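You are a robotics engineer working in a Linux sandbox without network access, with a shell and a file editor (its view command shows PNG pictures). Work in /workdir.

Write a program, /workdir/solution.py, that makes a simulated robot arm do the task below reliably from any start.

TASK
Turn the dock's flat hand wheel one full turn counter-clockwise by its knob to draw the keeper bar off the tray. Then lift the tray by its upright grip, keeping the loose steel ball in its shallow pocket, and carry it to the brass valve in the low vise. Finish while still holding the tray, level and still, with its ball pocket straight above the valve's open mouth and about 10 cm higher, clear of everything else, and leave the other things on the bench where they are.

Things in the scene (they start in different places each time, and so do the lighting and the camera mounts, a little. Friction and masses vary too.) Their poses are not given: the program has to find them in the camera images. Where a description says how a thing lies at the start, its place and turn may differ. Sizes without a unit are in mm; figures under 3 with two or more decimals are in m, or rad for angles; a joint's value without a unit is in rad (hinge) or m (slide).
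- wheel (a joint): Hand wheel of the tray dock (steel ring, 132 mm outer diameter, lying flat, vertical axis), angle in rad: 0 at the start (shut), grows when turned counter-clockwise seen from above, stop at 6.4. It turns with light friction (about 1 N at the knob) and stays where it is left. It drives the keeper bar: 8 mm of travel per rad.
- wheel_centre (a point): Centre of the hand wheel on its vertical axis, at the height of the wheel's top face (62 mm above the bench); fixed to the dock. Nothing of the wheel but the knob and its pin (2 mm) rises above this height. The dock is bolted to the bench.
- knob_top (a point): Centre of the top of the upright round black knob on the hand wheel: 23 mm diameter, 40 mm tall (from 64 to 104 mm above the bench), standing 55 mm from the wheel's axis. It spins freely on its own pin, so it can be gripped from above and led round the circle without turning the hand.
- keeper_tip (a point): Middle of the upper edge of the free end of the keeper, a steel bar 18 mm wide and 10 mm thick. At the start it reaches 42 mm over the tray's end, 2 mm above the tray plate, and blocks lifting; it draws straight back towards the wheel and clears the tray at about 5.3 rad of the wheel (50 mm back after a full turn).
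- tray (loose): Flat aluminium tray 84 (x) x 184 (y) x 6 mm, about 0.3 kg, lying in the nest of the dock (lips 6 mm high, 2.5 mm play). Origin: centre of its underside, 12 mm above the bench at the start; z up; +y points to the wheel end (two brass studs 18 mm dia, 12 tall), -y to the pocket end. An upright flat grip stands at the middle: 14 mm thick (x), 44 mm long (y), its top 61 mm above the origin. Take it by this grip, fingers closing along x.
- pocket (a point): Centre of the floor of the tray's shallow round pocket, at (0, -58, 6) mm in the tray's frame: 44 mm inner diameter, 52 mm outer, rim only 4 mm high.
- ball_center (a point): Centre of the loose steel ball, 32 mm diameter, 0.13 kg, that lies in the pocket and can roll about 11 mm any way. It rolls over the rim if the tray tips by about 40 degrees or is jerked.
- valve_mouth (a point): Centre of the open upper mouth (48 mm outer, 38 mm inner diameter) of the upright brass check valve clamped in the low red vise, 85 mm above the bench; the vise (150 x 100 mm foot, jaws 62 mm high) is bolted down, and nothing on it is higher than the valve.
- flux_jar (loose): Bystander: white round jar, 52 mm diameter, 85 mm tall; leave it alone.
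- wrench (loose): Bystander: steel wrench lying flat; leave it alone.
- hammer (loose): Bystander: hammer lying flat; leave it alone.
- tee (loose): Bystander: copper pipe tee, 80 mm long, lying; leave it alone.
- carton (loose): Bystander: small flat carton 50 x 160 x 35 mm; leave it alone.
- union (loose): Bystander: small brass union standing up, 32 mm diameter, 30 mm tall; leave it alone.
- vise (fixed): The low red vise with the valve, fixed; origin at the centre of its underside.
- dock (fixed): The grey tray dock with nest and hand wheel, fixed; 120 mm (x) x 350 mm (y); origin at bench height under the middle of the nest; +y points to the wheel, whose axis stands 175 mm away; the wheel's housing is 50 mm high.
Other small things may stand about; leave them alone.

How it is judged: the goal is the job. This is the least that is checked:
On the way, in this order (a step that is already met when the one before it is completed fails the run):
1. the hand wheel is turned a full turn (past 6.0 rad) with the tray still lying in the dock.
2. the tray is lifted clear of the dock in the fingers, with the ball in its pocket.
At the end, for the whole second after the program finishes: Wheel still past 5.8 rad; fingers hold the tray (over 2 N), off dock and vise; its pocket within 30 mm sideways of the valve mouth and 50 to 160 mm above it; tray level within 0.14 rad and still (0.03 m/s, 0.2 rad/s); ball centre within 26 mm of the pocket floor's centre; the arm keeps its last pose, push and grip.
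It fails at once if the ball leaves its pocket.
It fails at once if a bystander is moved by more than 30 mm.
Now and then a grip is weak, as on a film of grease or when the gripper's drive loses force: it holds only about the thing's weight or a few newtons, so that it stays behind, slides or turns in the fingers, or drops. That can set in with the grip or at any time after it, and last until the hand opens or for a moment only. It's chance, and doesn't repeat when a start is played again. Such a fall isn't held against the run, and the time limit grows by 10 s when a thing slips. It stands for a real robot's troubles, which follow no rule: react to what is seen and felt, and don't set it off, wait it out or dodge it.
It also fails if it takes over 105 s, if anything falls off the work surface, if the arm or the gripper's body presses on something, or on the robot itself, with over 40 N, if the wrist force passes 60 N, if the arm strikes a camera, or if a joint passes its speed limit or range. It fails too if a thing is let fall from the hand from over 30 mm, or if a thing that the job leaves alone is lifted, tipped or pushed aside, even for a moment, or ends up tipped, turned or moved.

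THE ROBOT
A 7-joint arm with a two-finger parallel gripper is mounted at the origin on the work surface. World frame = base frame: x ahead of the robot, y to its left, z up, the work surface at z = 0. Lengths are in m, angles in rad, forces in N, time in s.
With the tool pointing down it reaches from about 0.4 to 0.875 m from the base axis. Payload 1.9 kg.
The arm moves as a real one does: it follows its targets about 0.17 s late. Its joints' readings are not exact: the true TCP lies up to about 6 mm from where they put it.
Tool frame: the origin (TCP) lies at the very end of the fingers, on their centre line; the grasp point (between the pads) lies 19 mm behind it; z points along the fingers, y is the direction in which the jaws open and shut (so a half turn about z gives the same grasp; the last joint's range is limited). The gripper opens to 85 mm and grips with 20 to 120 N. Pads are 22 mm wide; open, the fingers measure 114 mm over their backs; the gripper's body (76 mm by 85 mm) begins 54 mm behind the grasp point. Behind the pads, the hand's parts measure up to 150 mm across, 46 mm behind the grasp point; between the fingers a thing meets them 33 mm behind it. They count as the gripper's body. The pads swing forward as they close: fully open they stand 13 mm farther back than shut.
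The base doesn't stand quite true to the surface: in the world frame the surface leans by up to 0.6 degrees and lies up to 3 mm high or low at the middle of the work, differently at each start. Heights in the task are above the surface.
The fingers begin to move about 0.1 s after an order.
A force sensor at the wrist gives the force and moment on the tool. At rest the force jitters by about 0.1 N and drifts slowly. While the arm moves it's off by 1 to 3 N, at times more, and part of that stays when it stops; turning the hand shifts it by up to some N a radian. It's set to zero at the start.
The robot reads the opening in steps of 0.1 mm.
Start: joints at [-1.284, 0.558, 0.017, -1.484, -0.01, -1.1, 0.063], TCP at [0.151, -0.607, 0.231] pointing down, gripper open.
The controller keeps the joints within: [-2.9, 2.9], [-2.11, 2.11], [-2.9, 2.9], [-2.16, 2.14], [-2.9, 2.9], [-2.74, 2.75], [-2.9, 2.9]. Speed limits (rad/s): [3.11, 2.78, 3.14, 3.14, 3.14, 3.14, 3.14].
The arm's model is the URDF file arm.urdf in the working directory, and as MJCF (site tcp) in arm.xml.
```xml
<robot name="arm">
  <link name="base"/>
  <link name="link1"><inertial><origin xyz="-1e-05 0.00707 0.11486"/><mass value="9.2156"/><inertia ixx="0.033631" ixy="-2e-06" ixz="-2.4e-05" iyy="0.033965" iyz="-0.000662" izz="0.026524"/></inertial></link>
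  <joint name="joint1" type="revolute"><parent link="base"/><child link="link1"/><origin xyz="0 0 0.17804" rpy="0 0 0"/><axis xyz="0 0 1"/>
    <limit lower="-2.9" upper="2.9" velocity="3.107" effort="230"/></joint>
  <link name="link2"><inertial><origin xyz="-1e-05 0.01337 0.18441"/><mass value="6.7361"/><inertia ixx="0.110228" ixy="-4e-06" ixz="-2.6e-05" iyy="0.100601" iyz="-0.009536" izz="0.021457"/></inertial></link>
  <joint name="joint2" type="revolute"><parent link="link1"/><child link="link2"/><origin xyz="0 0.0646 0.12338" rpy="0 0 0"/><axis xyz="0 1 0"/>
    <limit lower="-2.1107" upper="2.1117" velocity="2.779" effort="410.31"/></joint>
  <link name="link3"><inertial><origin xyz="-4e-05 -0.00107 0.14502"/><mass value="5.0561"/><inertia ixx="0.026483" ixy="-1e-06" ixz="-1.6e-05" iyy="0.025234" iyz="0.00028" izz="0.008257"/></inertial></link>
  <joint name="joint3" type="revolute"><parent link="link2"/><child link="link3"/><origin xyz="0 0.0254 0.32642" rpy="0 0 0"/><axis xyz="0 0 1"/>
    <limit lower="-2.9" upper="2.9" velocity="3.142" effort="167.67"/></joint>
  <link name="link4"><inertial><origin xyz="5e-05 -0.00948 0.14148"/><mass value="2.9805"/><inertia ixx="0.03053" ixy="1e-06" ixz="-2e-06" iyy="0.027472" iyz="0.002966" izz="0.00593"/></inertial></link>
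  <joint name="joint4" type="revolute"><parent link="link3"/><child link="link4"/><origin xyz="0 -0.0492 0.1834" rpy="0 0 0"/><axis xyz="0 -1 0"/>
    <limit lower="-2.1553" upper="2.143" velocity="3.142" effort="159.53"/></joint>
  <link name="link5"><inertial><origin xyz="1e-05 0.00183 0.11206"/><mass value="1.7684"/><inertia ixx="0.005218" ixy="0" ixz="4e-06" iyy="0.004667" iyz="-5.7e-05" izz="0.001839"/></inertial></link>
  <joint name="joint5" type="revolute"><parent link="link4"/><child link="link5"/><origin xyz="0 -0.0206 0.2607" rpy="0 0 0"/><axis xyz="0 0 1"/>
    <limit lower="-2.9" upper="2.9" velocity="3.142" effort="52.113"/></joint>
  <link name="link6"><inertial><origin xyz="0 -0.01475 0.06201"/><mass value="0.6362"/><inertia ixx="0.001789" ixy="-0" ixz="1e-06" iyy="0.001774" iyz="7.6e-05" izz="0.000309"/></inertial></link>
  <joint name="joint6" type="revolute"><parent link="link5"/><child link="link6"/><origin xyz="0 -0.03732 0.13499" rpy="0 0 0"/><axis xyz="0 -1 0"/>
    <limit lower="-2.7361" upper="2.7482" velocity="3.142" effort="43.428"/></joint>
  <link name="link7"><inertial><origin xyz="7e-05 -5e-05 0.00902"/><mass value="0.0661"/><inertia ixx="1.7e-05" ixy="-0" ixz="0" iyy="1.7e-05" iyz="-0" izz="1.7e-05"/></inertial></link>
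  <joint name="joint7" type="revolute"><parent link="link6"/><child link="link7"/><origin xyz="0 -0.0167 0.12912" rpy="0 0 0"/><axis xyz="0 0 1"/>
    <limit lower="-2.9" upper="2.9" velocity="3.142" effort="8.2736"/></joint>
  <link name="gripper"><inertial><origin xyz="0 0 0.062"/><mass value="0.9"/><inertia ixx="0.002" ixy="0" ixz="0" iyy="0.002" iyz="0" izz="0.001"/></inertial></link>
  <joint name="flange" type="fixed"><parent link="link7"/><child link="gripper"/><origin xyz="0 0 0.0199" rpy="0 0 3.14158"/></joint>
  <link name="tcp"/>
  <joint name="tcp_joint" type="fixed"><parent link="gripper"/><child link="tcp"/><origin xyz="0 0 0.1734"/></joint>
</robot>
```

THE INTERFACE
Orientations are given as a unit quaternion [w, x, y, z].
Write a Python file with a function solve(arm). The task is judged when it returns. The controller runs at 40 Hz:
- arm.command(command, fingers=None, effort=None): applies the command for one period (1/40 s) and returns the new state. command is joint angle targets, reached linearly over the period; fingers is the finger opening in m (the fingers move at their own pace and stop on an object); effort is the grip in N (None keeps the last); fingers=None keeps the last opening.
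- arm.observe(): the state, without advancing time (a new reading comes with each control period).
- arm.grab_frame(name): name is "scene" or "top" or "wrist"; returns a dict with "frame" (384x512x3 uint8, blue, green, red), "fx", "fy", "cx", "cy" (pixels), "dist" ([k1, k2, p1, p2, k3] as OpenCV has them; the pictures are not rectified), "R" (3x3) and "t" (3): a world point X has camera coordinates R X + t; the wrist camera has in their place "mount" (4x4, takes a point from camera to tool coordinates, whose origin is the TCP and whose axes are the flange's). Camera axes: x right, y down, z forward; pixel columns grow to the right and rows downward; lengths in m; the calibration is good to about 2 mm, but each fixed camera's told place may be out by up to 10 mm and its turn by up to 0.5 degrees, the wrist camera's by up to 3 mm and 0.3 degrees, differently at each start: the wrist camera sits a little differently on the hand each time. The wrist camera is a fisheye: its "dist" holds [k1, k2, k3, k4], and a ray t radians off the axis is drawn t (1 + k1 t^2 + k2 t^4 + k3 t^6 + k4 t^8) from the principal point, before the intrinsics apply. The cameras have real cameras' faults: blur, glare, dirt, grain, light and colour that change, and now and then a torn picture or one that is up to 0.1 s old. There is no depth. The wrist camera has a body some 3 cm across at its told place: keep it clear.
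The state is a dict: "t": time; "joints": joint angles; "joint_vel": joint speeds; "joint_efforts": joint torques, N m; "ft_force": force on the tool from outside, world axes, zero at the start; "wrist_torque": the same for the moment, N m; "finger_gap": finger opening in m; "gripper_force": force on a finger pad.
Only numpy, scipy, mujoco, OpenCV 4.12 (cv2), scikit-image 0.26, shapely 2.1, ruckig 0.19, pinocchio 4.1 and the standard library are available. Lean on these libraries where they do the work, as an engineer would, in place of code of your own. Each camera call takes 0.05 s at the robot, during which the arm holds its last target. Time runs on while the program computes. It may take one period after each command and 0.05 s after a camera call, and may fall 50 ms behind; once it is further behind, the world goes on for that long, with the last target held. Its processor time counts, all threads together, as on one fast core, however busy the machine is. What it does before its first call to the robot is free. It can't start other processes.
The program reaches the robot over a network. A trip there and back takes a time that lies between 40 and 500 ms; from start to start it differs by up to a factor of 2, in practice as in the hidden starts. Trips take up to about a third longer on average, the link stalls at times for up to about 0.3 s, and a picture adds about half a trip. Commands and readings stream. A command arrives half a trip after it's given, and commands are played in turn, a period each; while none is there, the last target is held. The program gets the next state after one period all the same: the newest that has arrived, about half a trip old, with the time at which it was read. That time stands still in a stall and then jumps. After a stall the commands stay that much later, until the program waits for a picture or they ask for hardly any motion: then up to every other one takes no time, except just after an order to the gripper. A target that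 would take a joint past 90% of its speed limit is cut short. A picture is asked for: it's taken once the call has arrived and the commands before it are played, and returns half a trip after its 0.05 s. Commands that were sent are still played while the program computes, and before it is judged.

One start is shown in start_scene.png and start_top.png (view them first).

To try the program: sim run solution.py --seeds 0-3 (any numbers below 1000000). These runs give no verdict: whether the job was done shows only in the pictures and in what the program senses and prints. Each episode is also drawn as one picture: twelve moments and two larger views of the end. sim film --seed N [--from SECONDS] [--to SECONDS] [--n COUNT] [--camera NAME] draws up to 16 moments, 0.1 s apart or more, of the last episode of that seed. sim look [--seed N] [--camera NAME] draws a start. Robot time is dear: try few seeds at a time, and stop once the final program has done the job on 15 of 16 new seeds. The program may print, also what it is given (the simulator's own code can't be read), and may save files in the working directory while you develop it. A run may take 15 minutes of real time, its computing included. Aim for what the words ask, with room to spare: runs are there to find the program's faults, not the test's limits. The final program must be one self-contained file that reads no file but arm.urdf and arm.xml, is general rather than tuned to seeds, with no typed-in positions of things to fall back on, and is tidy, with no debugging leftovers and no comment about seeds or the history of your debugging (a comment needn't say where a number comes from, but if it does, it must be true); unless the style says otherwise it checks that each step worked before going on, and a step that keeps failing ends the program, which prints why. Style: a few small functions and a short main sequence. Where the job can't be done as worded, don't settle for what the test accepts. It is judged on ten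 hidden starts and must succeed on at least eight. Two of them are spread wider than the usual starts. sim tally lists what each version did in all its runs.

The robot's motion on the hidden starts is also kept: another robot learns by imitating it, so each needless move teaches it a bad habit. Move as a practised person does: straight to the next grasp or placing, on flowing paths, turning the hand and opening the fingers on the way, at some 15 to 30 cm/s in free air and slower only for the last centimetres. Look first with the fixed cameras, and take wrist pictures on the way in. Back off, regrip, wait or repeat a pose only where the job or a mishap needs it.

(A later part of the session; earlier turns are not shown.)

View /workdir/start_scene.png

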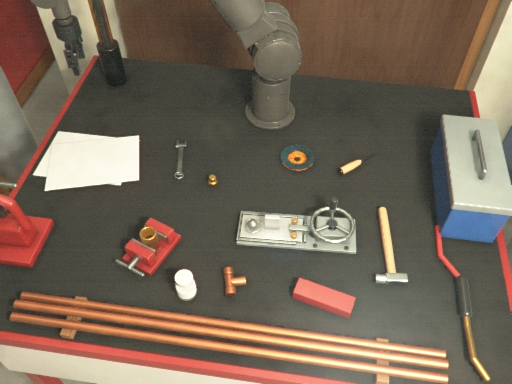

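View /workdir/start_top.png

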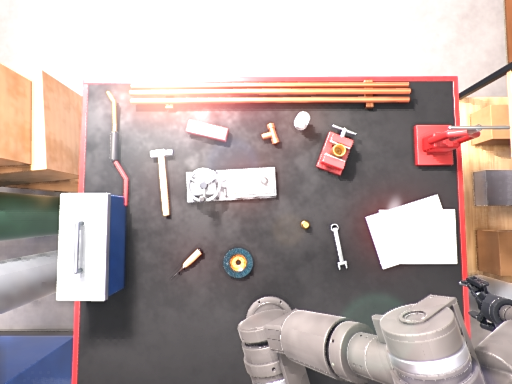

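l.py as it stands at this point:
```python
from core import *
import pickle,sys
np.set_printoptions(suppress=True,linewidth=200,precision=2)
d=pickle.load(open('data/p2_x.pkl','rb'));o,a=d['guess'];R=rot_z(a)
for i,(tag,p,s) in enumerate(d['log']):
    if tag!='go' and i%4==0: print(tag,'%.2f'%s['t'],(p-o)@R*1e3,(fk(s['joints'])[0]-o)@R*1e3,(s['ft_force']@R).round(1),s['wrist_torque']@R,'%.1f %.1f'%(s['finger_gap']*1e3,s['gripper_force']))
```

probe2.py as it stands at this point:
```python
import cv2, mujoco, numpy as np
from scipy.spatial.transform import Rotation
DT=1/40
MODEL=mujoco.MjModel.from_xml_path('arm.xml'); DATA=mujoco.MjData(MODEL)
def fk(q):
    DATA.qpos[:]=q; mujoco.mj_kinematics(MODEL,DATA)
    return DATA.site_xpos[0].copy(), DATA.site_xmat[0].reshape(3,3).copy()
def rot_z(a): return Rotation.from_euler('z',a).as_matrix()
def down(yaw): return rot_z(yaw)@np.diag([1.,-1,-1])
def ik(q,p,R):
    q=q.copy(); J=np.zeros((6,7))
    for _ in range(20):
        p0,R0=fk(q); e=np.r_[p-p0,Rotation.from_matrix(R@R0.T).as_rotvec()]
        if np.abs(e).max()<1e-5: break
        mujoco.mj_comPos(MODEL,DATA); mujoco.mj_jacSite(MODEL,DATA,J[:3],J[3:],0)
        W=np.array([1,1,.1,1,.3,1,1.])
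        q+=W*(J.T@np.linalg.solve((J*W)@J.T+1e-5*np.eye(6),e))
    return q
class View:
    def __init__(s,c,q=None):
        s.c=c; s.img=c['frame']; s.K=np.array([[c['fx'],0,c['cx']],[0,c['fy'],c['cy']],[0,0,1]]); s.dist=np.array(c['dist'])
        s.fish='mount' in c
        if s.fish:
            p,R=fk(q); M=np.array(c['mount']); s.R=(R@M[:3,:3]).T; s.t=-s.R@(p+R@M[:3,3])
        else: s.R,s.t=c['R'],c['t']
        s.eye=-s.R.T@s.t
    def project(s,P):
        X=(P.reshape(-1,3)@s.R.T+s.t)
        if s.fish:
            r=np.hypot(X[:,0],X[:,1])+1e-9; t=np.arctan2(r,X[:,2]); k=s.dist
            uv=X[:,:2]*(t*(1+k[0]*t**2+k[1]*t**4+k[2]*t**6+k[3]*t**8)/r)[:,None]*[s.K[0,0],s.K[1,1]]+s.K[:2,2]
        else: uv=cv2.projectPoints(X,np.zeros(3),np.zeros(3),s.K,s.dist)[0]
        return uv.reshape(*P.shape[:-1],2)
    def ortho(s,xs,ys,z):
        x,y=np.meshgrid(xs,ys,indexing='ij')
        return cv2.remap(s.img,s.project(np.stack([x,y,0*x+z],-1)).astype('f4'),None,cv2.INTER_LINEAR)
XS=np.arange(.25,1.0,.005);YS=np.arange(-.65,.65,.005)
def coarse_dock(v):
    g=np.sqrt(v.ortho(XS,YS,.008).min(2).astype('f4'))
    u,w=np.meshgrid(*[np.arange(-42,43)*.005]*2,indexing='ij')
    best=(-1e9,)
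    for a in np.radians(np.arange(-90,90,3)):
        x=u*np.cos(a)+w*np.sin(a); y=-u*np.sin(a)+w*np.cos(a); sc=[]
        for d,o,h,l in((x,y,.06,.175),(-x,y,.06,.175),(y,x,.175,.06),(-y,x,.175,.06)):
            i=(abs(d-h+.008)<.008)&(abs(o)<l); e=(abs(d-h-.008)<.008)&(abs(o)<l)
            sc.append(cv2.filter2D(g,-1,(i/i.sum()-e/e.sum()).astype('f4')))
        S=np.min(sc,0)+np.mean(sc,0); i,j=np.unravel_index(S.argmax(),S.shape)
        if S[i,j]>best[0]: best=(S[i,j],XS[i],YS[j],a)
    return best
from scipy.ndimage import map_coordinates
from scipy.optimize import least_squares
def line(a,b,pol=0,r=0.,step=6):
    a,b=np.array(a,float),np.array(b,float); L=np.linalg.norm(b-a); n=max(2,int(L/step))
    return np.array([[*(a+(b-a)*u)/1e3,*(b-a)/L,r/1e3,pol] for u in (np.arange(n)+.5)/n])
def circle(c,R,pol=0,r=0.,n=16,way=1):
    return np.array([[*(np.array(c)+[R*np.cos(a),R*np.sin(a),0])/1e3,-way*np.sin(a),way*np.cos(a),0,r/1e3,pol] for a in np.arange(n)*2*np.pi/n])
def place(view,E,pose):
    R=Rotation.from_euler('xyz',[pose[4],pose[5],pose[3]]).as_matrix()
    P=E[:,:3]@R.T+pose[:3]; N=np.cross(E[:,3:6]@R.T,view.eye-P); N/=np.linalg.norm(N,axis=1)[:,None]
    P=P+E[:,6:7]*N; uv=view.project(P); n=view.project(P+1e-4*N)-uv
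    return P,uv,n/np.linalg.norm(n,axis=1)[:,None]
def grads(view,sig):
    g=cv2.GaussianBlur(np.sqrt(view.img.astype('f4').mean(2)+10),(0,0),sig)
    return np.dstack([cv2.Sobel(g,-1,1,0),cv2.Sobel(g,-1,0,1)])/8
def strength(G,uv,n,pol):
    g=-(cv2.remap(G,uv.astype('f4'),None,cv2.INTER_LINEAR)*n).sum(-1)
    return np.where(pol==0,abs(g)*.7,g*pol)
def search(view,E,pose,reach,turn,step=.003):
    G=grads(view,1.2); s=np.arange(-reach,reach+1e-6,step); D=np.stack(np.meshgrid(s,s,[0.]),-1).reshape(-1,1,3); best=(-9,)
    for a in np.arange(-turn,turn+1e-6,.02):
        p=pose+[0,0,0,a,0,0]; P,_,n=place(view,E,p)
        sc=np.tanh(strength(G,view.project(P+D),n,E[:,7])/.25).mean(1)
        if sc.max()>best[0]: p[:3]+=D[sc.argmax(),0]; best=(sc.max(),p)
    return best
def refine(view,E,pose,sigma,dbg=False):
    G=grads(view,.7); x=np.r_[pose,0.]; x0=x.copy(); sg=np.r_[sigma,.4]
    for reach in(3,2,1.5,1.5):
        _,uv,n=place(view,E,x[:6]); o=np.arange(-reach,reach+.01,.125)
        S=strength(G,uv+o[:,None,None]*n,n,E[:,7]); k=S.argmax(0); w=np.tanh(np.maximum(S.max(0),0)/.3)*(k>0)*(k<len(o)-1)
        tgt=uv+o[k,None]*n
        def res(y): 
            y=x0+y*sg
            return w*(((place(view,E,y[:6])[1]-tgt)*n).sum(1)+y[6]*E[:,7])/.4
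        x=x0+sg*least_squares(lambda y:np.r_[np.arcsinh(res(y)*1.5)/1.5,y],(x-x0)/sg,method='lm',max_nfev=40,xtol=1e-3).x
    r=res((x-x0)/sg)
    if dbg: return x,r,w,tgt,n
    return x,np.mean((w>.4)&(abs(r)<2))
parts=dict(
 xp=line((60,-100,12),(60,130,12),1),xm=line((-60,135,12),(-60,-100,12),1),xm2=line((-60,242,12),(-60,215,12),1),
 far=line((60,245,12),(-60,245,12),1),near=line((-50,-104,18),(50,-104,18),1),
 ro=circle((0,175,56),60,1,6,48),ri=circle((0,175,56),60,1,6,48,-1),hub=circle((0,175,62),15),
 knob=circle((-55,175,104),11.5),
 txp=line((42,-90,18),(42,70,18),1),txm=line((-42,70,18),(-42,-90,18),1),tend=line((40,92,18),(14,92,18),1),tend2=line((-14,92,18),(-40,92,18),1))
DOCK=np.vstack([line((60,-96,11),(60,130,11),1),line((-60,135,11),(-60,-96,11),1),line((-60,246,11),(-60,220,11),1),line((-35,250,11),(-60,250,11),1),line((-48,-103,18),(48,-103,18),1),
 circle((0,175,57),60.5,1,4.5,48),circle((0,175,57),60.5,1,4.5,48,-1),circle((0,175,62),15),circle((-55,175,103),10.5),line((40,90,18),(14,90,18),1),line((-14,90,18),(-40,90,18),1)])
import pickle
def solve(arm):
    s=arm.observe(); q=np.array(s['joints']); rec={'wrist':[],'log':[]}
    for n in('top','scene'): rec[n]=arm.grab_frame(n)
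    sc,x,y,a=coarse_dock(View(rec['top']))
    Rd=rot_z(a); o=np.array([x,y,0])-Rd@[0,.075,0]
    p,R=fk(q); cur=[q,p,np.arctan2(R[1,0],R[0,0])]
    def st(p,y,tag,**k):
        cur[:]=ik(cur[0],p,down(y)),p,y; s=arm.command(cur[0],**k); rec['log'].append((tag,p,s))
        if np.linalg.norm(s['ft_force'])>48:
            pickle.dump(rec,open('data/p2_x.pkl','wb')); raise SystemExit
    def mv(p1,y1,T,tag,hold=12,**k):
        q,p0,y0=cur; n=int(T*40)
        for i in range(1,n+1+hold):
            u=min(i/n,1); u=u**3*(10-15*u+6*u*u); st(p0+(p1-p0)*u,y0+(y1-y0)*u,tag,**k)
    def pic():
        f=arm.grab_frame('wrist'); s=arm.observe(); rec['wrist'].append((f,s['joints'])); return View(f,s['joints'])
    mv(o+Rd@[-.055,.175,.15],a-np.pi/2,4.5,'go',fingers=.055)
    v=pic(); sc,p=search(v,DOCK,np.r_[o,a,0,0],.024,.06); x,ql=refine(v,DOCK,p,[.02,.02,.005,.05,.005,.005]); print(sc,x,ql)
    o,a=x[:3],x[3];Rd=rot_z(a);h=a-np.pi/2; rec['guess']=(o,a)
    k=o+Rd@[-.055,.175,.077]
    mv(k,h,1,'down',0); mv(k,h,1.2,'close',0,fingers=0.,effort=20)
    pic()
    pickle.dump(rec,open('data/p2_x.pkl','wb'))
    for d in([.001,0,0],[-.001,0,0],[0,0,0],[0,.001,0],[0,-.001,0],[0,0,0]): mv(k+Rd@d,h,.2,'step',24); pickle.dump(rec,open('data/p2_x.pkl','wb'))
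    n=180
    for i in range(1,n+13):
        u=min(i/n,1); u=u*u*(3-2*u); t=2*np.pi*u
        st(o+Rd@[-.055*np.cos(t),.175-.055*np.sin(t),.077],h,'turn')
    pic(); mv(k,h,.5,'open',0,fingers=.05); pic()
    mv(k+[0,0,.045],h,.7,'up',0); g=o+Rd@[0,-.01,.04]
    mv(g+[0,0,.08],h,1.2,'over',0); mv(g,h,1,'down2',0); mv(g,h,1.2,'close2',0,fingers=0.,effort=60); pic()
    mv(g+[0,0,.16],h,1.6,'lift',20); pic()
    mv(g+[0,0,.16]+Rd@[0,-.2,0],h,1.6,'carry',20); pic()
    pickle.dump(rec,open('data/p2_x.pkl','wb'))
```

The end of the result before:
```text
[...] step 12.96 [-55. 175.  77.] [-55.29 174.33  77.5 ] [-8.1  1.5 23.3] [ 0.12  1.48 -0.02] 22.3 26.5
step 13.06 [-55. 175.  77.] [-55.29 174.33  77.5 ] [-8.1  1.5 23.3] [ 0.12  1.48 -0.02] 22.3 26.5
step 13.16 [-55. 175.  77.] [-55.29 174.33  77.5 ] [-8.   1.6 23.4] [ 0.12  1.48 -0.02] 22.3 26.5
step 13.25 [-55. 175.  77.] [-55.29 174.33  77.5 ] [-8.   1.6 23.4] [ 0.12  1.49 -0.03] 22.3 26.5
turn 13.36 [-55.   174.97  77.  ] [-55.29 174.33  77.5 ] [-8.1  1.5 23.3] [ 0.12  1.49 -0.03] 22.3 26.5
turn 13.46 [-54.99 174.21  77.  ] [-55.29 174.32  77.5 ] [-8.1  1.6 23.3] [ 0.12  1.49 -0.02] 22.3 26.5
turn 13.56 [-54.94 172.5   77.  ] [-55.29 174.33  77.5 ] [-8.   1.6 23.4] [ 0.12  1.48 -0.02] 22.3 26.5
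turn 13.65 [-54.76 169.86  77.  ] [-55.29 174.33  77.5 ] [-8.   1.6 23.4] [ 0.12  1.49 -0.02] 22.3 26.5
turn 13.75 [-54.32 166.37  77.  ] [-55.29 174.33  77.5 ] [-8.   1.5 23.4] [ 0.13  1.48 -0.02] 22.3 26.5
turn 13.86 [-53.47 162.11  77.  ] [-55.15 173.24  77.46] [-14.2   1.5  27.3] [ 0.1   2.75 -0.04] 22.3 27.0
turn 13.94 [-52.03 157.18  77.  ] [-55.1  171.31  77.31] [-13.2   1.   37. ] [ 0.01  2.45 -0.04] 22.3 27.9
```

```bash
cd /workdir; python - <<'E'
s=open('probe2.py').read()
a=s.index("    mv(k,h,1,'down',0)"); b=s.index("    n=180")
s=s[:a]+"""    mv(k,h,1,'down',8)
    for g in np.arange(.0242,.021,-.0002):
        mv(k,h,.4,'c%.1f'%(g*1e3),0,fingers=g,effort=20)
        if arm.observe()['gripper_force']>5: break
    pic();pickle.dump(rec,open('data/p2_x.pkl','wb'))
"""+s[b:]
s=s.replace("n=180","n=220")
open('probe2.py','w').write(s)
E
sim run probe2.py --seeds 4; python l.py
```

```text
seed 4: ran (28.57 s, 0.41 s of it while the program computed)
  peaks (forces smoothed over 0.04 s; joint_speed as a share of its limit): {'wrist_N': 20.11, 'joint_speed': 0.3}
  printed:
    0.8540805982151614 [ 0.62881507 -0.06853595  0.00187458 -0.10457368 -0.0008619  -0.00662849
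      0.09721388] 0.7574468085106383
seed 4 drawn, picture: /workdir/pics/film_9_4.png
1 run
down 6.01 [-61.15 175.48 148.11] [-61.12 175.36 148.23] [-0.3  0.8 -0.1] [ 0.03  0.   -0.01] 54.9 0.0
down 6.11 [-61.05 175.48 146.98] [-61.13 175.41 148.18] [-0.4  0.8 -0.1] [ 0.04  0.01 -0.  ] 54.9 0.0
down 6.20 [-60.66 175.45 142.51] [-61.14 175.44 148.16] [-0.3  0.9 -0. ] [ 0.03  0.01 -0.  ] 54.9 0.0
down 6.30 [-59.93 175.39 134.06] [-61.16 175.44 148.06] [-0.4  0.8  0.1] [ 0.03  0.01 -0.  ] 54.9 0.0
down 6.41 [-58.92 175.31 122.42] [-61.4  175.32 147.01] [-0.   0.7  0.2] [0.03 0.01 0.  ] 54.9 0.0
down 6.51 [-57.79 175.22 109.23] [-59.56 175.98 143.63] [-0.3  0.9  0.1] [ 0.02  0.02 -0.  ] 54.9 0.0
down 6.61 [-56.69 175.13  96.57] [-56.17 177.28 137.15] [-0.3  0.8  0.4] [0.03 0.01 0.  ] 54.9 0.0
down 6.71 [-55.81 175.06  86.36] [-55.52 177.59 126.32] [-0.2  0.7  0.2] [ 0.04  0.   -0.  ] 54.9 0.0
down 6.80 [-55.25 175.02  79.88] [-56.42 177.34 113.89] [-0.7  1.2 -0.4] [0.03 0.02 0.01] 54.9 0.0
down 6.91 [-55.02 175.    77.27] [-56.65 177.35  99.67] [ 0.2  1.2 -0. ] [ 0.03  0.   -0.01] 54.9 0.0
down 7.01 [-55. 175.  77.] [-56.56 177.45  88.91] [ 0.2  0.8 -0.1] [ 0.03  0.01 -0.  ] 54.9 0.0
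down 7.11 [-55. 175.  77.] [-56.3  177.31  81.75] [-0.4  0.7 -0.5] [ 0.03 -0.   -0.  ] 54.9 0.0
c24.2 7.20 [-55. 175.  77.] [-55.79 176.52  78.59] [-0.2  0.6 -0.2] [ 0.03 -0.   -0.  ] 54.9 0.0
c24.2 7.30 [-55. 175.  77.] [-55.22 175.84  77.71] [0.2 0.7 0.1] [ 0.03  0.   -0.01] 54.9 0.0
c24.2 7.41 [-55. 175.  77.] [-54.86 175.43  77.65] [-0.1  0.8  0. ] [ 0.03  0.01 -0.  ] 54.9 0.0
c24.2 7.50 [-55. 175.  77.] [-54.78 175.24  77.61] [-0.2  0.8 -0.2] [ 0.03 -0.    0.  ] 49.1 0.0
c24.0 7.60 [-55. 175.  77.] [-54.77 175.13  77.59] [-0.1  0.8 -0.1] [0.03 0.   0.  ] 34.3 0.0
c24.0 7.71 [-55. 175.  77.] [-54.81 175.09  77.56] [-1.4  0.9  1.4] [ 0.05  0.24 -0.  ] 24.2 0.6
c24.0 7.81 [-55. 175.  77.] [-54.97 175.02  77.1 ] [-0.   0.8 -0.2] [ 0.03  0.   -0.01] 24.2 0.0
c24.0 7.91 [-55. 175.  77.] [-55.07 174.99  76.83] [-0.1  1.  -0.1] [ 0.04 -0.01 -0.  ] 23.9 0.0
c23.8 8.01 [-55. 175.  77.] [-55.08 174.99  76.8 ] [-0.1  0.9 -0. ] [ 0.03  0.   -0.  ] 23.9 0.0
c23.8 8.11 [-55. 175.  77.] [-55.08 174.99  76.8 ] [-0.1  0.9 -0. ] [ 0.03  0.   -0.  ] 23.9 0.0
c23.8 8.20 [-55. 175.  77.] [-55.08 174.99  76.8 ] [-0.   0.9 -0.1] [ 0.03  0.   -0.01] 23.9 0.0
c23.8 8.28 [-55. 175.  77.] [-55.08 174.99  76.8 ] [-0.3  0.9  0.1] [ 0.04  0.04 -0.  ] 23.8 0.1
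c23.6 8.39 [-55. 175.  77.] [-55.09 174.99  76.8 ] [-0.5  1.   0.2] [ 0.03  0.08 -0.01] 23.8 0.2
c23.6 8.51 [-55. 175.  77.] [-55.09 174.99  76.8 ] [-0.4  1.   0.2] [ 0.03  0.08 -0.01] 23.8 0.2
c23.6 8.60 [-55. 175.  77.] [-55.09 174.99  76.8 ] [-0.5  0.9  0.1] [ 0.03  0.08 -0.01] 23.8 0.2
c23.6 8.69 [-55. 175.  77.] [-55.11 174.99  76.8 ] [-1.8  0.9  1.2] [ 0.02  0.33 -0.01] 23.7 0.9
c23.4 8.80 [-55. 175.  77.] [-55.11 174.99  76.8 ] [-2.   0.9  1.3] [ 0.03  0.36 -0.01] 23.7 1.0
c23.4 8.91 [-55. 175.  77.] [-55.11 174.99  76.8 ] [-2.1  0.9  1.4] [ 0.03  0.35 -0.01] 23.7 1.0
c23.4 9.01 [-55. 175.  77.] [-55.12 174.99  76.8 ] [-2.1  0.8  1.3] [ 0.04  0.35 -0.01] 23.7 1.0
c23.4 9.10 [-55. 175.  77.] [-55.15 174.99  76.8 ] [-3.7  0.9  2.7] [ 0.02  0.68 -0.01] 23.4 1.9
c23.2 9.21 [-55. 175.  77.] [-55.15 174.99  76.8 ] [-3.9  0.9  2.8] [ 0.03  0.7  -0.01] 23.4 1.9
c23.2 9.31 [-55. 175.  77.] [-55.15 174.99  76.8 ] [-3.9  0.8  2.7] [ 0.02  0.69 -0.02] 23.4 1.9
c23.2 9.41 [-55. 175.  77.] [-55.15 174.99  76.8 ] [-3.9  0.9  2.7] [ 0.03  0.7  -0.01] 23.4 1.9
c23.2 9.51 [-55. 175.  77.] [-55.18 174.99  76.8 ] [-5.7  0.9  4.1] [ 0.03  1.03 -0.02] 23.3 2.8
c23.0 9.59 [-55. 175.  77.] [-55.18 174.99  76.8 ] [-5.8  0.8  4. ] [ 0.02  1.05 -0.02] 23.3 2.8
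c23.0 9.71 [-55. 175.  77.] [-55.18 174.99  76.8 ] [-5.7  0.8  4. ] [ 0.02  1.04 -0.02] 23.3 2.9
c23.0 9.81 [-55. 175.  77.] [-55.18 174.99  76.8 ] [-5.6  0.8  4. ] [ 0.03  1.04 -0.02] 23.3 2.9
c23.0 9.90 [-55. 175.  77.] [-55.22 174.99  76.8 ] [-7.7  0.7  5.3] [ 0.01  1.38 -0.03] 23.1 3.8
c22.8 10.01 [-55. 175.  77.] [-55.22 174.99  76.8 ] [-7.6  0.8  5.5] [ 0.03  1.41 -0.02] 23.1 3.8
c22.8 10.08 [-55. 175.  77.] [-55.22 174.99  76.79] [-7.7  1.   5.4] [ 0.02  1.41 -0.02] 23.1 3.8
c22.8 10.21 [-55. 175.  77.] [-55.22 174.99  76.79] [-7.6  0.8  5.4] [ 0.03  1.4  -0.02] 23.1 3.8
c22.8 10.30 [-55. 175.  77.] [-55.26 174.99  76.79] [-9.5  0.8  6.7] [ 0.01  1.74 -0.02] 23.0 4.7
c22.6 10.41 [-55. 175.  77.] [-55.25 174.99  76.79] [-9.7  0.9  6.8] [ 0.02  1.76 -0.03] 22.8 4.8
c22.6 10.51 [-55. 175.  77.] [-55.25 174.99  76.79] [-9.7  0.8  6.9] [ 0.02  1.76 -0.02] 22.8 4.8
c22.6 10.61 [-55. 175.  77.] [-55.26 174.99  76.79] [-9.6  0.9  6.9] [ 0.02  1.77 -0.02] 22.8 4.8
c22.6 10.69 [-55. 175.  77.] [-55.33 174.97  76.77] [-8.3  1.4  8.9] [ 0.15  1.49 -0.02] 22.7 7.7
turn 11.11 [-55.   174.98  77.  ] [-55.38 174.92  76.75] [-5.6  1.4 10.1] [ 0.13  1.   -0.02] 22.7 7.8
turn 11.21 [-55.   174.47  77.  ] [-55.38 174.92  76.75] [-5.6  1.5 10. ] [ 0.13  1.01 -0.02] 22.7 7.8
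turn 11.32 [-54.97 173.31  77.  ] [-55.38 174.92  76.75] [-5.6  1.5 10.1] [ 0.13  1.   -0.02] 22.7 7.8
turn 11.41 [-54.89 171.52  77.  ] [-55.38 174.92  76.75] [-5.7  1.5 10.1] [ 0.13  1.   -0.01] 22.7 7.8
turn 11.52 [-54.69 169.14  77.  ] [-55.37 174.91  76.75] [-5.9  2.1 10. ] [ 0.2   1.05 -0.02] 22.7 7.8
turn 11.61 [-54.29 166.19  77.  ] [-55.35 174.08  76.68] [-7.6  1.7 14.4] [ 0.15  1.33 -0.02] 22.7 8.3
turn 11.72 [-53.61 162.73  77.  ] [-55.35 172.3   76.47] [-5.9  1.8 17.5] [ 0.13  1.09 -0.01] 22.7 8.6
turn 11.82 [-52.56 158.81  77.  ] [-55.25 170.02  76.25] [-4.5  1.3 18.1] [ 0.1   0.8  -0.01] 22.7 8.7
turn 11.92 [-51.04 154.51  77.  ] [-54.94 167.22  75.98] [-4.8  1.1 18.6] [ 0.07  0.79 -0.02] 22.7 8.8
turn 12.02 [-48.95 149.93  77.  ] [-54.39 163.9   75.73] [-4.5  0.8 18.7] [ 0.02  0.75 -0.01] 22.7 8.9
turn 12.12 [-46.21 145.17  77.  ] [-53.49 160.09  75.66] [-4.8  0.5 18.8] [-0.05  0.83 -0.01] 22.7 9.0
turn 12.21 [-42.73 140.37  77.  ] [-52.34 156.22  75.67] [-2.2  1.3 17.7] [ 0.08  0.28 -0.01] 22.7 8.9
turn 12.30 [-38.47 135.69  77.  ] [-50.8  152.11  75.69] [ 1.6  2.6 16.1] [ 0.35 -0.44  0.  ] 22.7 8.8
turn 12.42 [-33.4 131.3  77. ] [-48.44 146.73  75.71] [10.1  7.3 11.3] [ 1.18 -2.01  0.  ] 22.7 8.7
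turn 12.51 [-27.52 127.38  77.  ] [-46.14 142.75  75.68] [ 2.4  3.5 13.6] [ 0.5  -0.49 -0.01] 22.7 8.5
turn 12.62 [-20.89 124.12  77.  ] [-42.25 137.56  75.67] [ 2.1  4.3 15.1] [ 0.6  -0.49 -0.  ] 22.7 8.6
turn 12.72 [-13.58 121.7   77.  ] [-37.56 132.7   75.66] [ 0.9  3.9 15.9] [ 0.54 -0.31 -0.01] 22.7 8.6
turn 12.82 [ -5.73 120.3   77.  ] [-32.31 128.44  75.64] [ 0.2  3.2 16.5] [ 0.42 -0.1  -0.01] 22.7 8.8
turn 12.91 [  2.5  120.06  77.  ] [-26.76 124.97  75.63] [-0.7  1.9 17.8] [ 0.26  0.03 -0.  ] 22.7 8.9
turn 13.02 [ 10.9  121.09  77.  ] [-19.34 121.62  75.62] [-1.3  1.4 18.6] [ 0.05  0.13 -0.01] 22.7 9.0
turn 13.12 [ 19.23 123.47  77.  ] [-11.81 119.47  75.61] [-1.6 -0.1 18.2] [-0.14  0.19  0.  ] 22.7 9.0
turn 13.22 [ 27.24 127.22  77.  ] [ -3.73 118.4   75.61] [-1.4 -1.  18.3] [-0.35  0.17  0.  ] 22.7 9.0
turn 13.31 [ 34.67 132.31  77.  ] [  3.96 118.52  75.62] [-1.3 -1.9 18.8] [-0.5   0.11  0.  ] 22.7 9.0
turn 13.41 [ 41.26 138.63  77.  ] [ 12.46 119.93  75.62] [-0.6 -2.6 18.1] [-0.63  0.02  0.01] 22.7 9.0
turn 13.51 [ 46.76 146.05  77.  ] [ 20.81 122.59  75.59] [-2.1  1.9 20.1] [0.24 0.29 0.  ] 22.7 9.1
turn 13.61 [ 50.98 154.36  77.  ] [ 28.1  126.07  75.17] [-5.   6.6 17.4] [ 1.02  0.86 -0.02] 22.7 9.1
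turn 13.71 [ 53.74 163.32  77.  ] [ 34.82 130.89  74.84] [-5.5  5.  18.6] [ 0.77  0.9  -0.01] 22.7 9.4
turn 13.81 [ 54.95 172.64  77.  ] [ 40.98 137.11  74.83] [-4.   2.4 18.1] [ 0.36  0.7  -0.  ] 22.7 9.3
turn 13.93 [ 54.55 182.05  77.  ] [ 46.76 145.37  74.83] [-3.3  1.1 18. ] [ 0.09  0.55 -0.01] 22.7 9.3
turn 14.02 [ 52.55 191.23  77.  ] [ 50.29 152.78  74.85] [-1.6 -0.  16.9] [-0.12  0.2  -0.  ] 22.7 9.1
turn 14.12 [ 49.04 199.89  77.  ] [ 52.85 161.4   74.88] [ 2.  -0.5 14.2] [-0.28 -0.32  0.01] 22.7 8.9
turn 14.20 [ 44.16 207.78  77.  ] [ 53.91 168.98  74.89] [ 4.4 -1.1 12.3] [-0.27 -0.83  0.  ] 22.7 8.7
turn 14.31 [ 38.09 214.68  77.  ] [ 53.66 179.16  74.93] [9.4 0.8 8.4] [-0.01 -1.76  0.01] 22.7 8.5
turn 14.42 [ 31.05 220.4   77.  ] [ 51.32 189.33  74.96] [13.   4.1  5.8] [ 0.61 -2.36 -0.  ] 22.7 8.6
turn 14.52 [ 23.29 224.82  77.  ] [ 48.1  198.12  74.78] [-3.8 -2.9 16.5] [-0.56  0.72  0.  ] 22.7 9.0
turn 14.62 [ 15.09 227.89  77.  ] [ 43.13 205.84  74.1 ] [ 3.   1.6 19.9] [ 0.17 -0.6  -0.  ] 22.7 9.5
turn 14.72 [  6.69 229.59  77.  ] [ 36.99 212.71  74.07] [ 4.3  4.  16.2] [ 0.56 -0.83  0.  ] 22.7 9.3
turn 14.82 [ -1.65 229.98  77.  ] [ 29.81 218.45  74.1 ] [ 5.   5.9 14.6] [ 1.03 -0.94 -0.  ] 22.7 9.1
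turn 14.91 [ -9.71 229.14  77.  ] [ 22.6  222.55  74.11] [ 5.   8.2 13.7] [ 1.39 -0.88 -0.01] 22.7 9.1
turn 15.02 [-17.31 227.21  77.  ] [ 13.55 225.85  74.09] [ 3.7 10.3 13.8] [ 1.76 -0.7  -0.01] 22.7 9.0
turn 15.12 [-24.29 224.34  77.  ] [  5.01 227.44  74.09] [ 2.2 12.1 14. ] [ 2.04 -0.43 -0.01] 22.7 9.0
turn 15.22 [-30.56 220.73  77.  ] [ -3.48 227.64  74.06] [ 0.7 12.3 13.8] [ 2.1  -0.12 -0.02] 22.7 9.0
turn 15.31 [-36.03 216.55  77.  ] [-10.99 226.71  74.03] [-0.9 13.  15.3] [ 2.21  0.21 -0.01] 22.7 9.1
turn 15.42 [-40.7 212.   77. ] [-19.31 224.37  73.98] [-3.1 11.9 15.8] [ 2.04  0.53 -0.02] 22.7 9.2
turn 15.51 [-44.56 207.24  77.  ] [-25.76 221.66  73.95] [-2.4  7.1 16.4] [ 1.14  0.37 -0.02] 22.7 9.3
turn 15.62 [-47.67 202.44  77.  ] [-32.09 218.22  73.98] [ 5.  -5.  12.3] [-1.04 -1.02  0.01] 22.7 9.1
turn 15.71 [-50.07 197.75  77.  ] [-36.7  214.62  73.98] [ 5.6 -4.9 12.1] [-0.96 -1.13  0.01] 22.7 9.0
turn 15.82 [-51.87 193.3   77.  ] [-41.23 210.15  74.  ] [ 5.1 -3.1 11.4] [-0.7  -1.1   0.01] 22.7 9.0
turn 15.92 [-53.14 189.18  77.  ] [-44.74 205.81  73.99] [ 4.7 -1.8 11.7] [-0.43 -0.93 -0.  ] 22.7 9.0
turn 15.98 [-53.99 185.48  77.  ] [-46.72 202.9   73.99] [ 3.6 -0.9 11.9] [-0.27 -0.78  0.01] 22.7 9.0
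turn 16.12 [-54.52 182.27  77.  ] [-49.9  197.18  73.98] [ 2.2  0.7 13.1] [-0.   -0.47  0.  ] 22.7 9.0
turn 16.20 [-54.81 179.6   77.  ] [-51.29 194.09  73.99] [ 1.1  0.7 12.2] [ 0.01 -0.39 -0.  ] 22.7 9.0
turn 16.32 [-54.94 177.5   77.  ] [-52.43 191.01  73.95] [ 0.2  1.4 15.5] [ 0.16 -0.14 -0.  ] 22.7 9.2
turn 16.42 [-54.99 176.03  77.  ] [-53.35 188.05  73.95] [-1.   1.9 16.2] [0.22 0.04 0.  ] 22.7 9.3
turn 16.51 [-55.   175.19  77.  ] [-54.06 185.28  73.94] [-1.6  2.1 16.4] [ 0.24  0.19 -0.01] 22.7 9.3
turn 16.61 [-55. 175.  77.] [-54.59 182.6   73.94] [-2.   1.7 16.9] [ 0.26  0.33 -0.01] 22.7 9.4
turn 16.72 [-55. 175.  77.] [-54.95 180.29  73.93] [-3.   2.  17.4] [ 0.25  0.45 -0.  ] 22.7 9.5
turn 16.82 [-55. 175.  77.] [-55.15 178.78  73.92] [-3.5  1.9 17.6] [ 0.24  0.51 -0.01] 22.7 9.5
open 17.21 [-55. 175.  77.] [-55.27 177.47  73.91] [-3.9  1.8 18.3] [ 0.23  0.56 -0.01] 22.7 9.6
open 17.31 [-55. 175.  77.] [-55.27 177.47  73.91] [-3.9  1.8 18.3] [0.23 0.56 0.  ] 22.7 9.6
open 17.41 [-55. 175.  77.] [-55.27 177.47  73.91] [-3.9  1.8 18.4] [ 0.22  0.56 -0.  ] 22.7 9.6
open 17.49 [-55. 175.  77.] [-55.37 177.4   73.51] [-0.4  0.6 -0.8] [ 0.02  0.02 -0.  ] 27.5 0.0
open 17.61 [-55. 175.  77.] [-56.18 177.35  73.2 ] [-0.3  0.8  0.1] [ 0.04  0.01 -0.01] 44.7 0.0
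up 18.00 [-55.   175.    77.02] [-55.07 175.25  76.68] [-0.3  0.8  0. ] [ 0.03  0.01 -0.01] 50.0 0.0
up 18.12 [-55.   175.    78.93] [-55.04 175.15  76.82] [-0.1  0.7  0. ] [0.03 0.01 0.  ] 50.0 0.0
up 18.22 [-55.   175.    85.67] [-55.04 175.1   76.86] [-0.1  0.6 -0. ] [ 0.03  0.   -0.  ] 50.0 0.0
up 18.32 [-55.  175.   96.5] [-54.99 175.11  77.05] [-0.3  0.6 -0.2] [ 0.03  0.01 -0.  ] 50.0 0.0
up 18.42 [-55.   175.   108.27] [-54.54 175.33  78.6 ] [ 0.2  0.5 -0.2] [ 0.05 -0.03 -0.  ] 50.0 0.0
up 18.52 [-55.   175.   117.34] [-56.85 174.47  83.2 ] [-0.3  0.5 -0.4] [ 0.03  0.   -0.  ] 50.0 0.0
up 18.62 [-55.   175.   121.53] [-59.63 173.18  91.29] [-0.8  0.7 -0.7] [ 0.01  0.03 -0.01] 50.0 0.0
over 18.71 [-55.   174.98 122.  ] [-58.09 173.18 102.24] [-0.1  0.7  0.1] [0.03 0.   0.  ] 50.0 0.0
over 18.81 [-54.47 173.22 121.98] [-55.92 173.71 113.21] [-0.3  0.4 -0.1] [ 0.03 -0.   -0.  ] 50.0 0.0
over 18.92 [-52.32 165.98 121.9 ] [-55.07 173.99 119.8 ] [-0.3  0.6  0.4] [0.02 0.   0.  ] 50.0 0.0
over 19.02 [-48.03 151.56 121.75] [-55.08 173.99 121.37] [-0.3  0.7  0.1] [ 0.03  0.01 -0.  ] 50.0 0.0
over 19.12 [-41.71 130.29 121.52] [-54.68 172.33 121.59] [-0.6  0.9 -0.4] [ 0.05  0.01 -0.01] 50.0 0.0
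over 19.22 [-33.88 103.95 121.23] [-52.75 166.33 121.79] [-0.7  1.2  0.1] [ 0.08  0.02 -0.  ] 50.0 0.0
over 19.32 [-25.35  75.28 120.92] [-48.77 153.96 122.2 ] [0.1 1.1 0.3] [ 0.08  0.02 -0.01] 50.0 0.0
over 19.42 [-17.06  47.4  120.62] [-42.64 134.93 123.2 ] [-1.1  0.9 -0.5] [ 0.06  0.02 -0.01] 50.0 0.0
over 19.52 [ -9.9   23.3  120.36] [-34.83 110.78 124.86] [-0.3  1.1  0.1] [ 0.06  0.01 -0.01] 50.0 0.0
over 19.62 [ -4.55   5.31 120.17] [-26.54  83.43 125.31] [0.  0.9 0.2] [ 0.03  0.01 -0.01] 50.0 0.0
over 19.72 [ -1.35  -5.44 120.05] [-18.62  55.64 124.88] [-1.  -0.  -0.3] [ 0.01  0.   -0.  ] 50.0 0.0
over 19.82 [ -0.12  -9.59 120.  ] [-11.62  30.41 124.37] [-0.5  0.8  0.2] [-0. -0. -0.] 50.0 0.0
down2 19.92 [  0.   -10.   119.99] [ -6.18  10.26 123.94] [ 0.1 -0.4  0.4] [-0.02 -0.   -0.  ] 50.0 0.0
down2 20.01 [  0.   -10.   118.72] [ -2.91  -2.09 123.09] [ 0.4 -0.3  0.1] [-0.02 -0.01 -0.01] 50.0 0.0
down2 20.12 [  0.   -10.   113.69] [ -1.13  -8.52 121.54] [-0.3  0.4  0.1] [ 0.    0.   -0.01] 50.0 0.0
down2 20.21 [  0.   -10.   104.19] [ -0.5   -8.96 120.62] [-0.2  0.8  0.2] [ 0.03  0.   -0.  ] 50.0 0.0
down2 20.30 [  0.   -10.    91.08] [ -0.54  -8.67 119.61] [-0.2  0.5  0.4] [ 0.03  0.   -0.01] 50.0 0.0
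down2 20.42 [  0.   -10.    76.26] [  0.42  -8.51 115.96] [-0.1  0.7  0.4] [ 0.03  0.01 -0.01] 50.0 0.0
down2 20.50 [  0.   -10.    62.02] [  3.52  -8.25 110.53] [-0.7  0.4  0.8] [ 0.03  0.02 -0.  ] 50.0 0.0
down2 20.62 [  0.   -10.    50.53] [ 4.37 -8.75 96.88] [-0.   0.6  0.7] [0.02 0.01 0.01] 50.0 0.0
down2 20.71 [  0.   -10.    43.24] [ 2.36 -8.84 82.65] [-0.7  0.1  0.4] [ 0.02  0.01 -0.  ] 50.0 0.0
down2 20.82 [  0.  -10.   40.3] [ 0.99 -8.88 66.43] [-0.5  0.2  0.1] [ 0.03  0.01 -0.  ] 50.0 0.0
close2 20.91 [  0. -10.  40.] [ 0.31 -8.87 54.98] [-0.5  0.3 -0.2] [ 0.02  0.01 -0.  ] 50.0 0.0
close2 21.02 [  0. -10.  40.] [-0.11 -8.85 45.7 ] [-0.6  0.6 -0.3] [0.03 0.01 0.  ] 50.0 0.0
close2 21.10 [  0. -10.  40.] [-0.13 -8.84 42.03] [-0.7  0.8  0. ] [0.03 0.02 0.  ] 50.0 0.0
close2 21.21 [  0. -10.  40.] [ 0.18 -8.84 40.65] [-0.4  0.6 -0. ] [0.03 0.01 0.  ] 41.8 0.0
close2 21.32 [  0. -10.  40.] [ 0.45 -8.84 40.57] [-0.4  0.6  0.2] [ 0.03  0.01 -0.  ] 25.4 0.0
close2 21.42 [  0. -10.  40.] [ 0.52 -8.83 40.61] [-3.2  1.7  6.9] [ 0.12  0.28 -0.02] 13.3 60.3
close2 21.52 [  0. -10.  40.] [ 0.57 -8.84 40.62] [-1.3  1.5 10.2] [ 0.18  0.14 -0.01] 13.3 60.9
close2 21.62 [  0. -10.  40.] [ 0.57 -8.84 40.62] [-1.3  1.6 10.2] [ 0.18  0.15 -0.01] 13.3 60.9
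close2 21.72 [  0. -10.  40.] [ 0.57 -8.84 40.62] [-1.4  1.6 10.1] [ 0.19  0.15 -0.01] 13.3 60.9
close2 21.82 [  0. -10.  40.] [ 0.57 -8.84 40.62] [-1.3  1.6 10.2] [ 0.18  0.15 -0.01] 13.3 60.9
close2 21.92 [  0. -10.  40.] [ 0.57 -8.84 40.62] [-1.3  1.6 10.2] [ 0.18  0.15 -0.01] 13.3 60.9
close2 22.02 [  0. -10.  40.] [ 0.57 -8.84 40.62] [-1.2  1.7 10.3] [ 0.18  0.15 -0.01] 13.3 60.9
lift 22.41 [  0.   -10.    40.01] [ 0.57 -8.84 40.62] [-1.4  1.7 10.3] [ 0.18  0.15 -0.01] 13.3 60.9
lift 22.51 [  0.   -10.    40.68] [ 0.57 -8.84 40.62] [-1.3  1.6 10.3] [ 0.18  0.15 -0.  ] 13.3 60.9
lift 22.61 [  0.   -10.    43.56] [ 0.57 -8.84 40.62] [-1.3  1.6 10.2] [ 0.18  0.14 -0.01] 13.3 60.9
lift 22.71 [  0.   -10.    49.66] [ 0.57 -8.84 40.62] [-1.2  1.6 10.2] [ 0.18  0.15 -0.01] 13.3 60.9
lift 22.81 [  0.   -10.    59.31] [ 0.57 -8.84 40.62] [-1.4  1.5 10.2] [ 0.18  0.15 -0.02] 13.3 60.9
lift 22.91 [  0.   -10.    72.36] [ 0.56 -8.84 40.64] [1.9 1.  4.6] [ 0.09 -0.39 -0.01] 13.3 60.4
lift 23.00 [  0.   -10.    88.22] [-1.91 -9.03 42.41] [-0.7  0.7 -5.1] [ 0.05  0.03 -0.01] 13.3 58.8
lift 23.11 [  0.   -10.   106.02] [-4.45 -9.38 51.18] [-0.5  0.8 -4.8] [ 0.07 -0.01 -0.01] 13.3 58.8
lift 23.21 [  0.   -10.   124.68] [-5.54 -9.79 64.6 ] [-0.9  1.3 -4.6] [ 0.05  0.06 -0.  ] 13.3 58.8
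lift 23.31 [  0.   -10.   143.06] [ -2.65 -10.13  82.12] [-0.   1.  -4.4] [ 0.06 -0.01 -0.  ] 13.3 58.8
lift 23.39 [  0.   -10.   160.02] [ -1.37 -10.88  97.32] [ 0.   0.6 -4.3] [ 0.07 -0.02 -0.01] 13.3 58.8
lift 23.50 [  0.   -10.   174.56] [ -1.32 -11.91 117.02] [-0.4  0.7 -4.2] [ 0.06  0.01 -0.  ] 13.3 58.8
lift 23.61 [  0.   -10.   185.96] [ -1.21 -12.72 136.86] [-0.6  0.6 -4.5] [ 0.06  0.02 -0.  ] 13.3 58.9
lift 23.70 [  0.   -10.   193.83] [ -1.08 -13.31 152.86] [-0.1  0.7 -3.7] [ 0.07  0.   -0.01] 13.3 58.9
lift 23.81 [  0.   -10.   198.23] [ -1.04 -13.56 169.56] [-0.2 -0.2 -3.4] [ 0.04  0.03 -0.  ] 13.3 58.8
lift 23.91 [  0.   -10.   199.85] [ -0.69 -12.83 181.95] [ 0.1  0.5 -3.9] [ 0.06  0.03 -0.02] 13.3 58.9
lift 24.01 [  0. -10. 200.] [ -0.37 -12.49 190.74] [-0.5  1.  -3.6] [0.06 0.01 0.  ] 13.3 58.9
lift 24.08 [  0. -10. 200.] [ -0.31 -12.31 194.99] [-0.   0.7 -3.3] [ 0.05  0.02 -0.  ] 13.3 58.9
lift 24.20 [  0. -10. 200.] [ -0.34 -12.11 198.37] [-0.3  0.7 -3.9] [ 0.05  0.01 -0.  ] 13.3 58.8
lift 24.31 [  0. -10. 200.] [ -0.41 -11.93 199.27] [-0.3  0.4 -3.9] [0.01 0.02 0.01] 13.3 58.8
lift 24.40 [  0. -10. 200.] [ -0.3  -10.89 199.38] [-0.3  0.8 -4.2] [ 0.06  0.   -0.02] 13.3 58.8
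carry 24.81 [  0.   -10.01 200.  ] [ -0.04 -10.14 199.94] [-0.3  0.7 -4. ] [ 0.04  0.02 -0.02] 13.3 58.8
carry 24.92 [  0.   -10.85 200.  ] [ -0.03 -10.09 199.96] [-0.4  0.7 -4.2] [0.06 0.02 0.01] 13.3 58.8
carry 25.01 [ -0.   -14.45 200.  ] [ -0.02 -10.08 199.97] [-0.3  0.7 -4.1] [0.05 0.02 0.  ] 13.3 58.8
carry 25.12 [  0.   -22.07 200.  ] [ -0.01 -10.06 199.98] [-0.3  0.7 -4.1] [ 0.05  0.01 -0.01] 13.3 58.8
carry 25.22 [  0.   -34.14 200.  ] [  0.03 -10.74 200.  ] [-0.3  1.3 -3.9] [ 0.09  0.02 -0.01] 13.3 58.8
carry 25.29 [  0.   -50.44 200.  ] [  0.08 -12.95 200.06] [-0.3  1.4 -4. ] [0.09 0.02 0.02] 13.3 58.8
carry 25.42 [  0.   -70.27 200.  ] [  0.3  -21.02 200.38] [ 0.1  1.6 -4.5] [ 0.1  -0.04 -0.  ] 13.3 58.9
carry 25.50 [ -0.   -92.52 200.  ] [  0.14 -30.04 200.86] [-0.8  0.9 -4.3] [ 0.1   0.02 -0.01] 13.3 58.8
carry 25.62 [  -0.   -115.86  200.  ] [  0.5  -47.59 202.21] [-0.4  1.3 -4.7] [0.1  0.01 0.01] 13.3 58.8
carry 25.72 [   0.   -138.82  200.  ] [  0.84 -66.56 203.54] [-0.3  1.1 -4.1] [ 0.08  0.01 -0.  ] 13.3 58.8
carry 25.80 [  -0.   -160.02  200.  ] [  0.86 -84.3  203.54] [-0.8  0.9 -4.1] [0.06 0.02 0.01] 13.3 58.9
carry 25.92 [   0.   -178.21  200.  ] [   0.73 -110.72  203.27] [-0.2  0.5 -3.8] [0.04 0.02 0.  ] 13.3 58.8
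carry 26.02 [  -0.   -192.45  200.  ] [   0.62 -133.5   203.19] [-0.3  0.4 -3.3] [0.03 0.01 0.  ] 13.3 58.8
carry 26.11 [  -0.   -202.28  200.  ] [   0.46 -153.25  203.13] [-0.4  0.1 -3.2] [ 0.01  0.   -0.  ] 13.3 58.8
carry 26.22 [  -0.   -207.79  200.  ] [   0.28 -173.68  202.73] [-0.9  0.4 -4.1] [-0.01  0.01 -0.  ] 13.3 58.8
carry 26.31 [  -0.   -209.81  200.  ] [   0.09 -187.43  201.66] [-0.5  0.  -4.4] [-0.02  0.    0.  ] 13.3 58.8
carry 26.42 [  -0. -210.  200.] [  -0.12 -199.02  200.48] [-0.5  0.  -4.2] [-0.  0. -0.] 13.3 58.8
carry 26.52 [  -0. -210.  200.] [  -0.17 -205.38  200.03] [-0.9 -0.6 -4. ] [-0.14  0.04 -0.02] 13.3 58.8
carry 26.62 [  -0. -210.  200.] [  -0.09 -208.21  200.02] [-0.4  0.6 -3.9] [0.03 0.   0.  ] 13.3 58.8
carry 26.72 [  -0. -210.  200.] [   0.01 -209.01  200.16] [-0.6  0.3 -3.9] [ 0.01  0.02 -0.  ] 13.3 58.8
carry 26.82 [  -0. -210.  200.] [   0.41 -208.49  200.16] [-0.4  0.9 -4.1] [ 0.08  0.01 -0.01] 13.3 58.8
```

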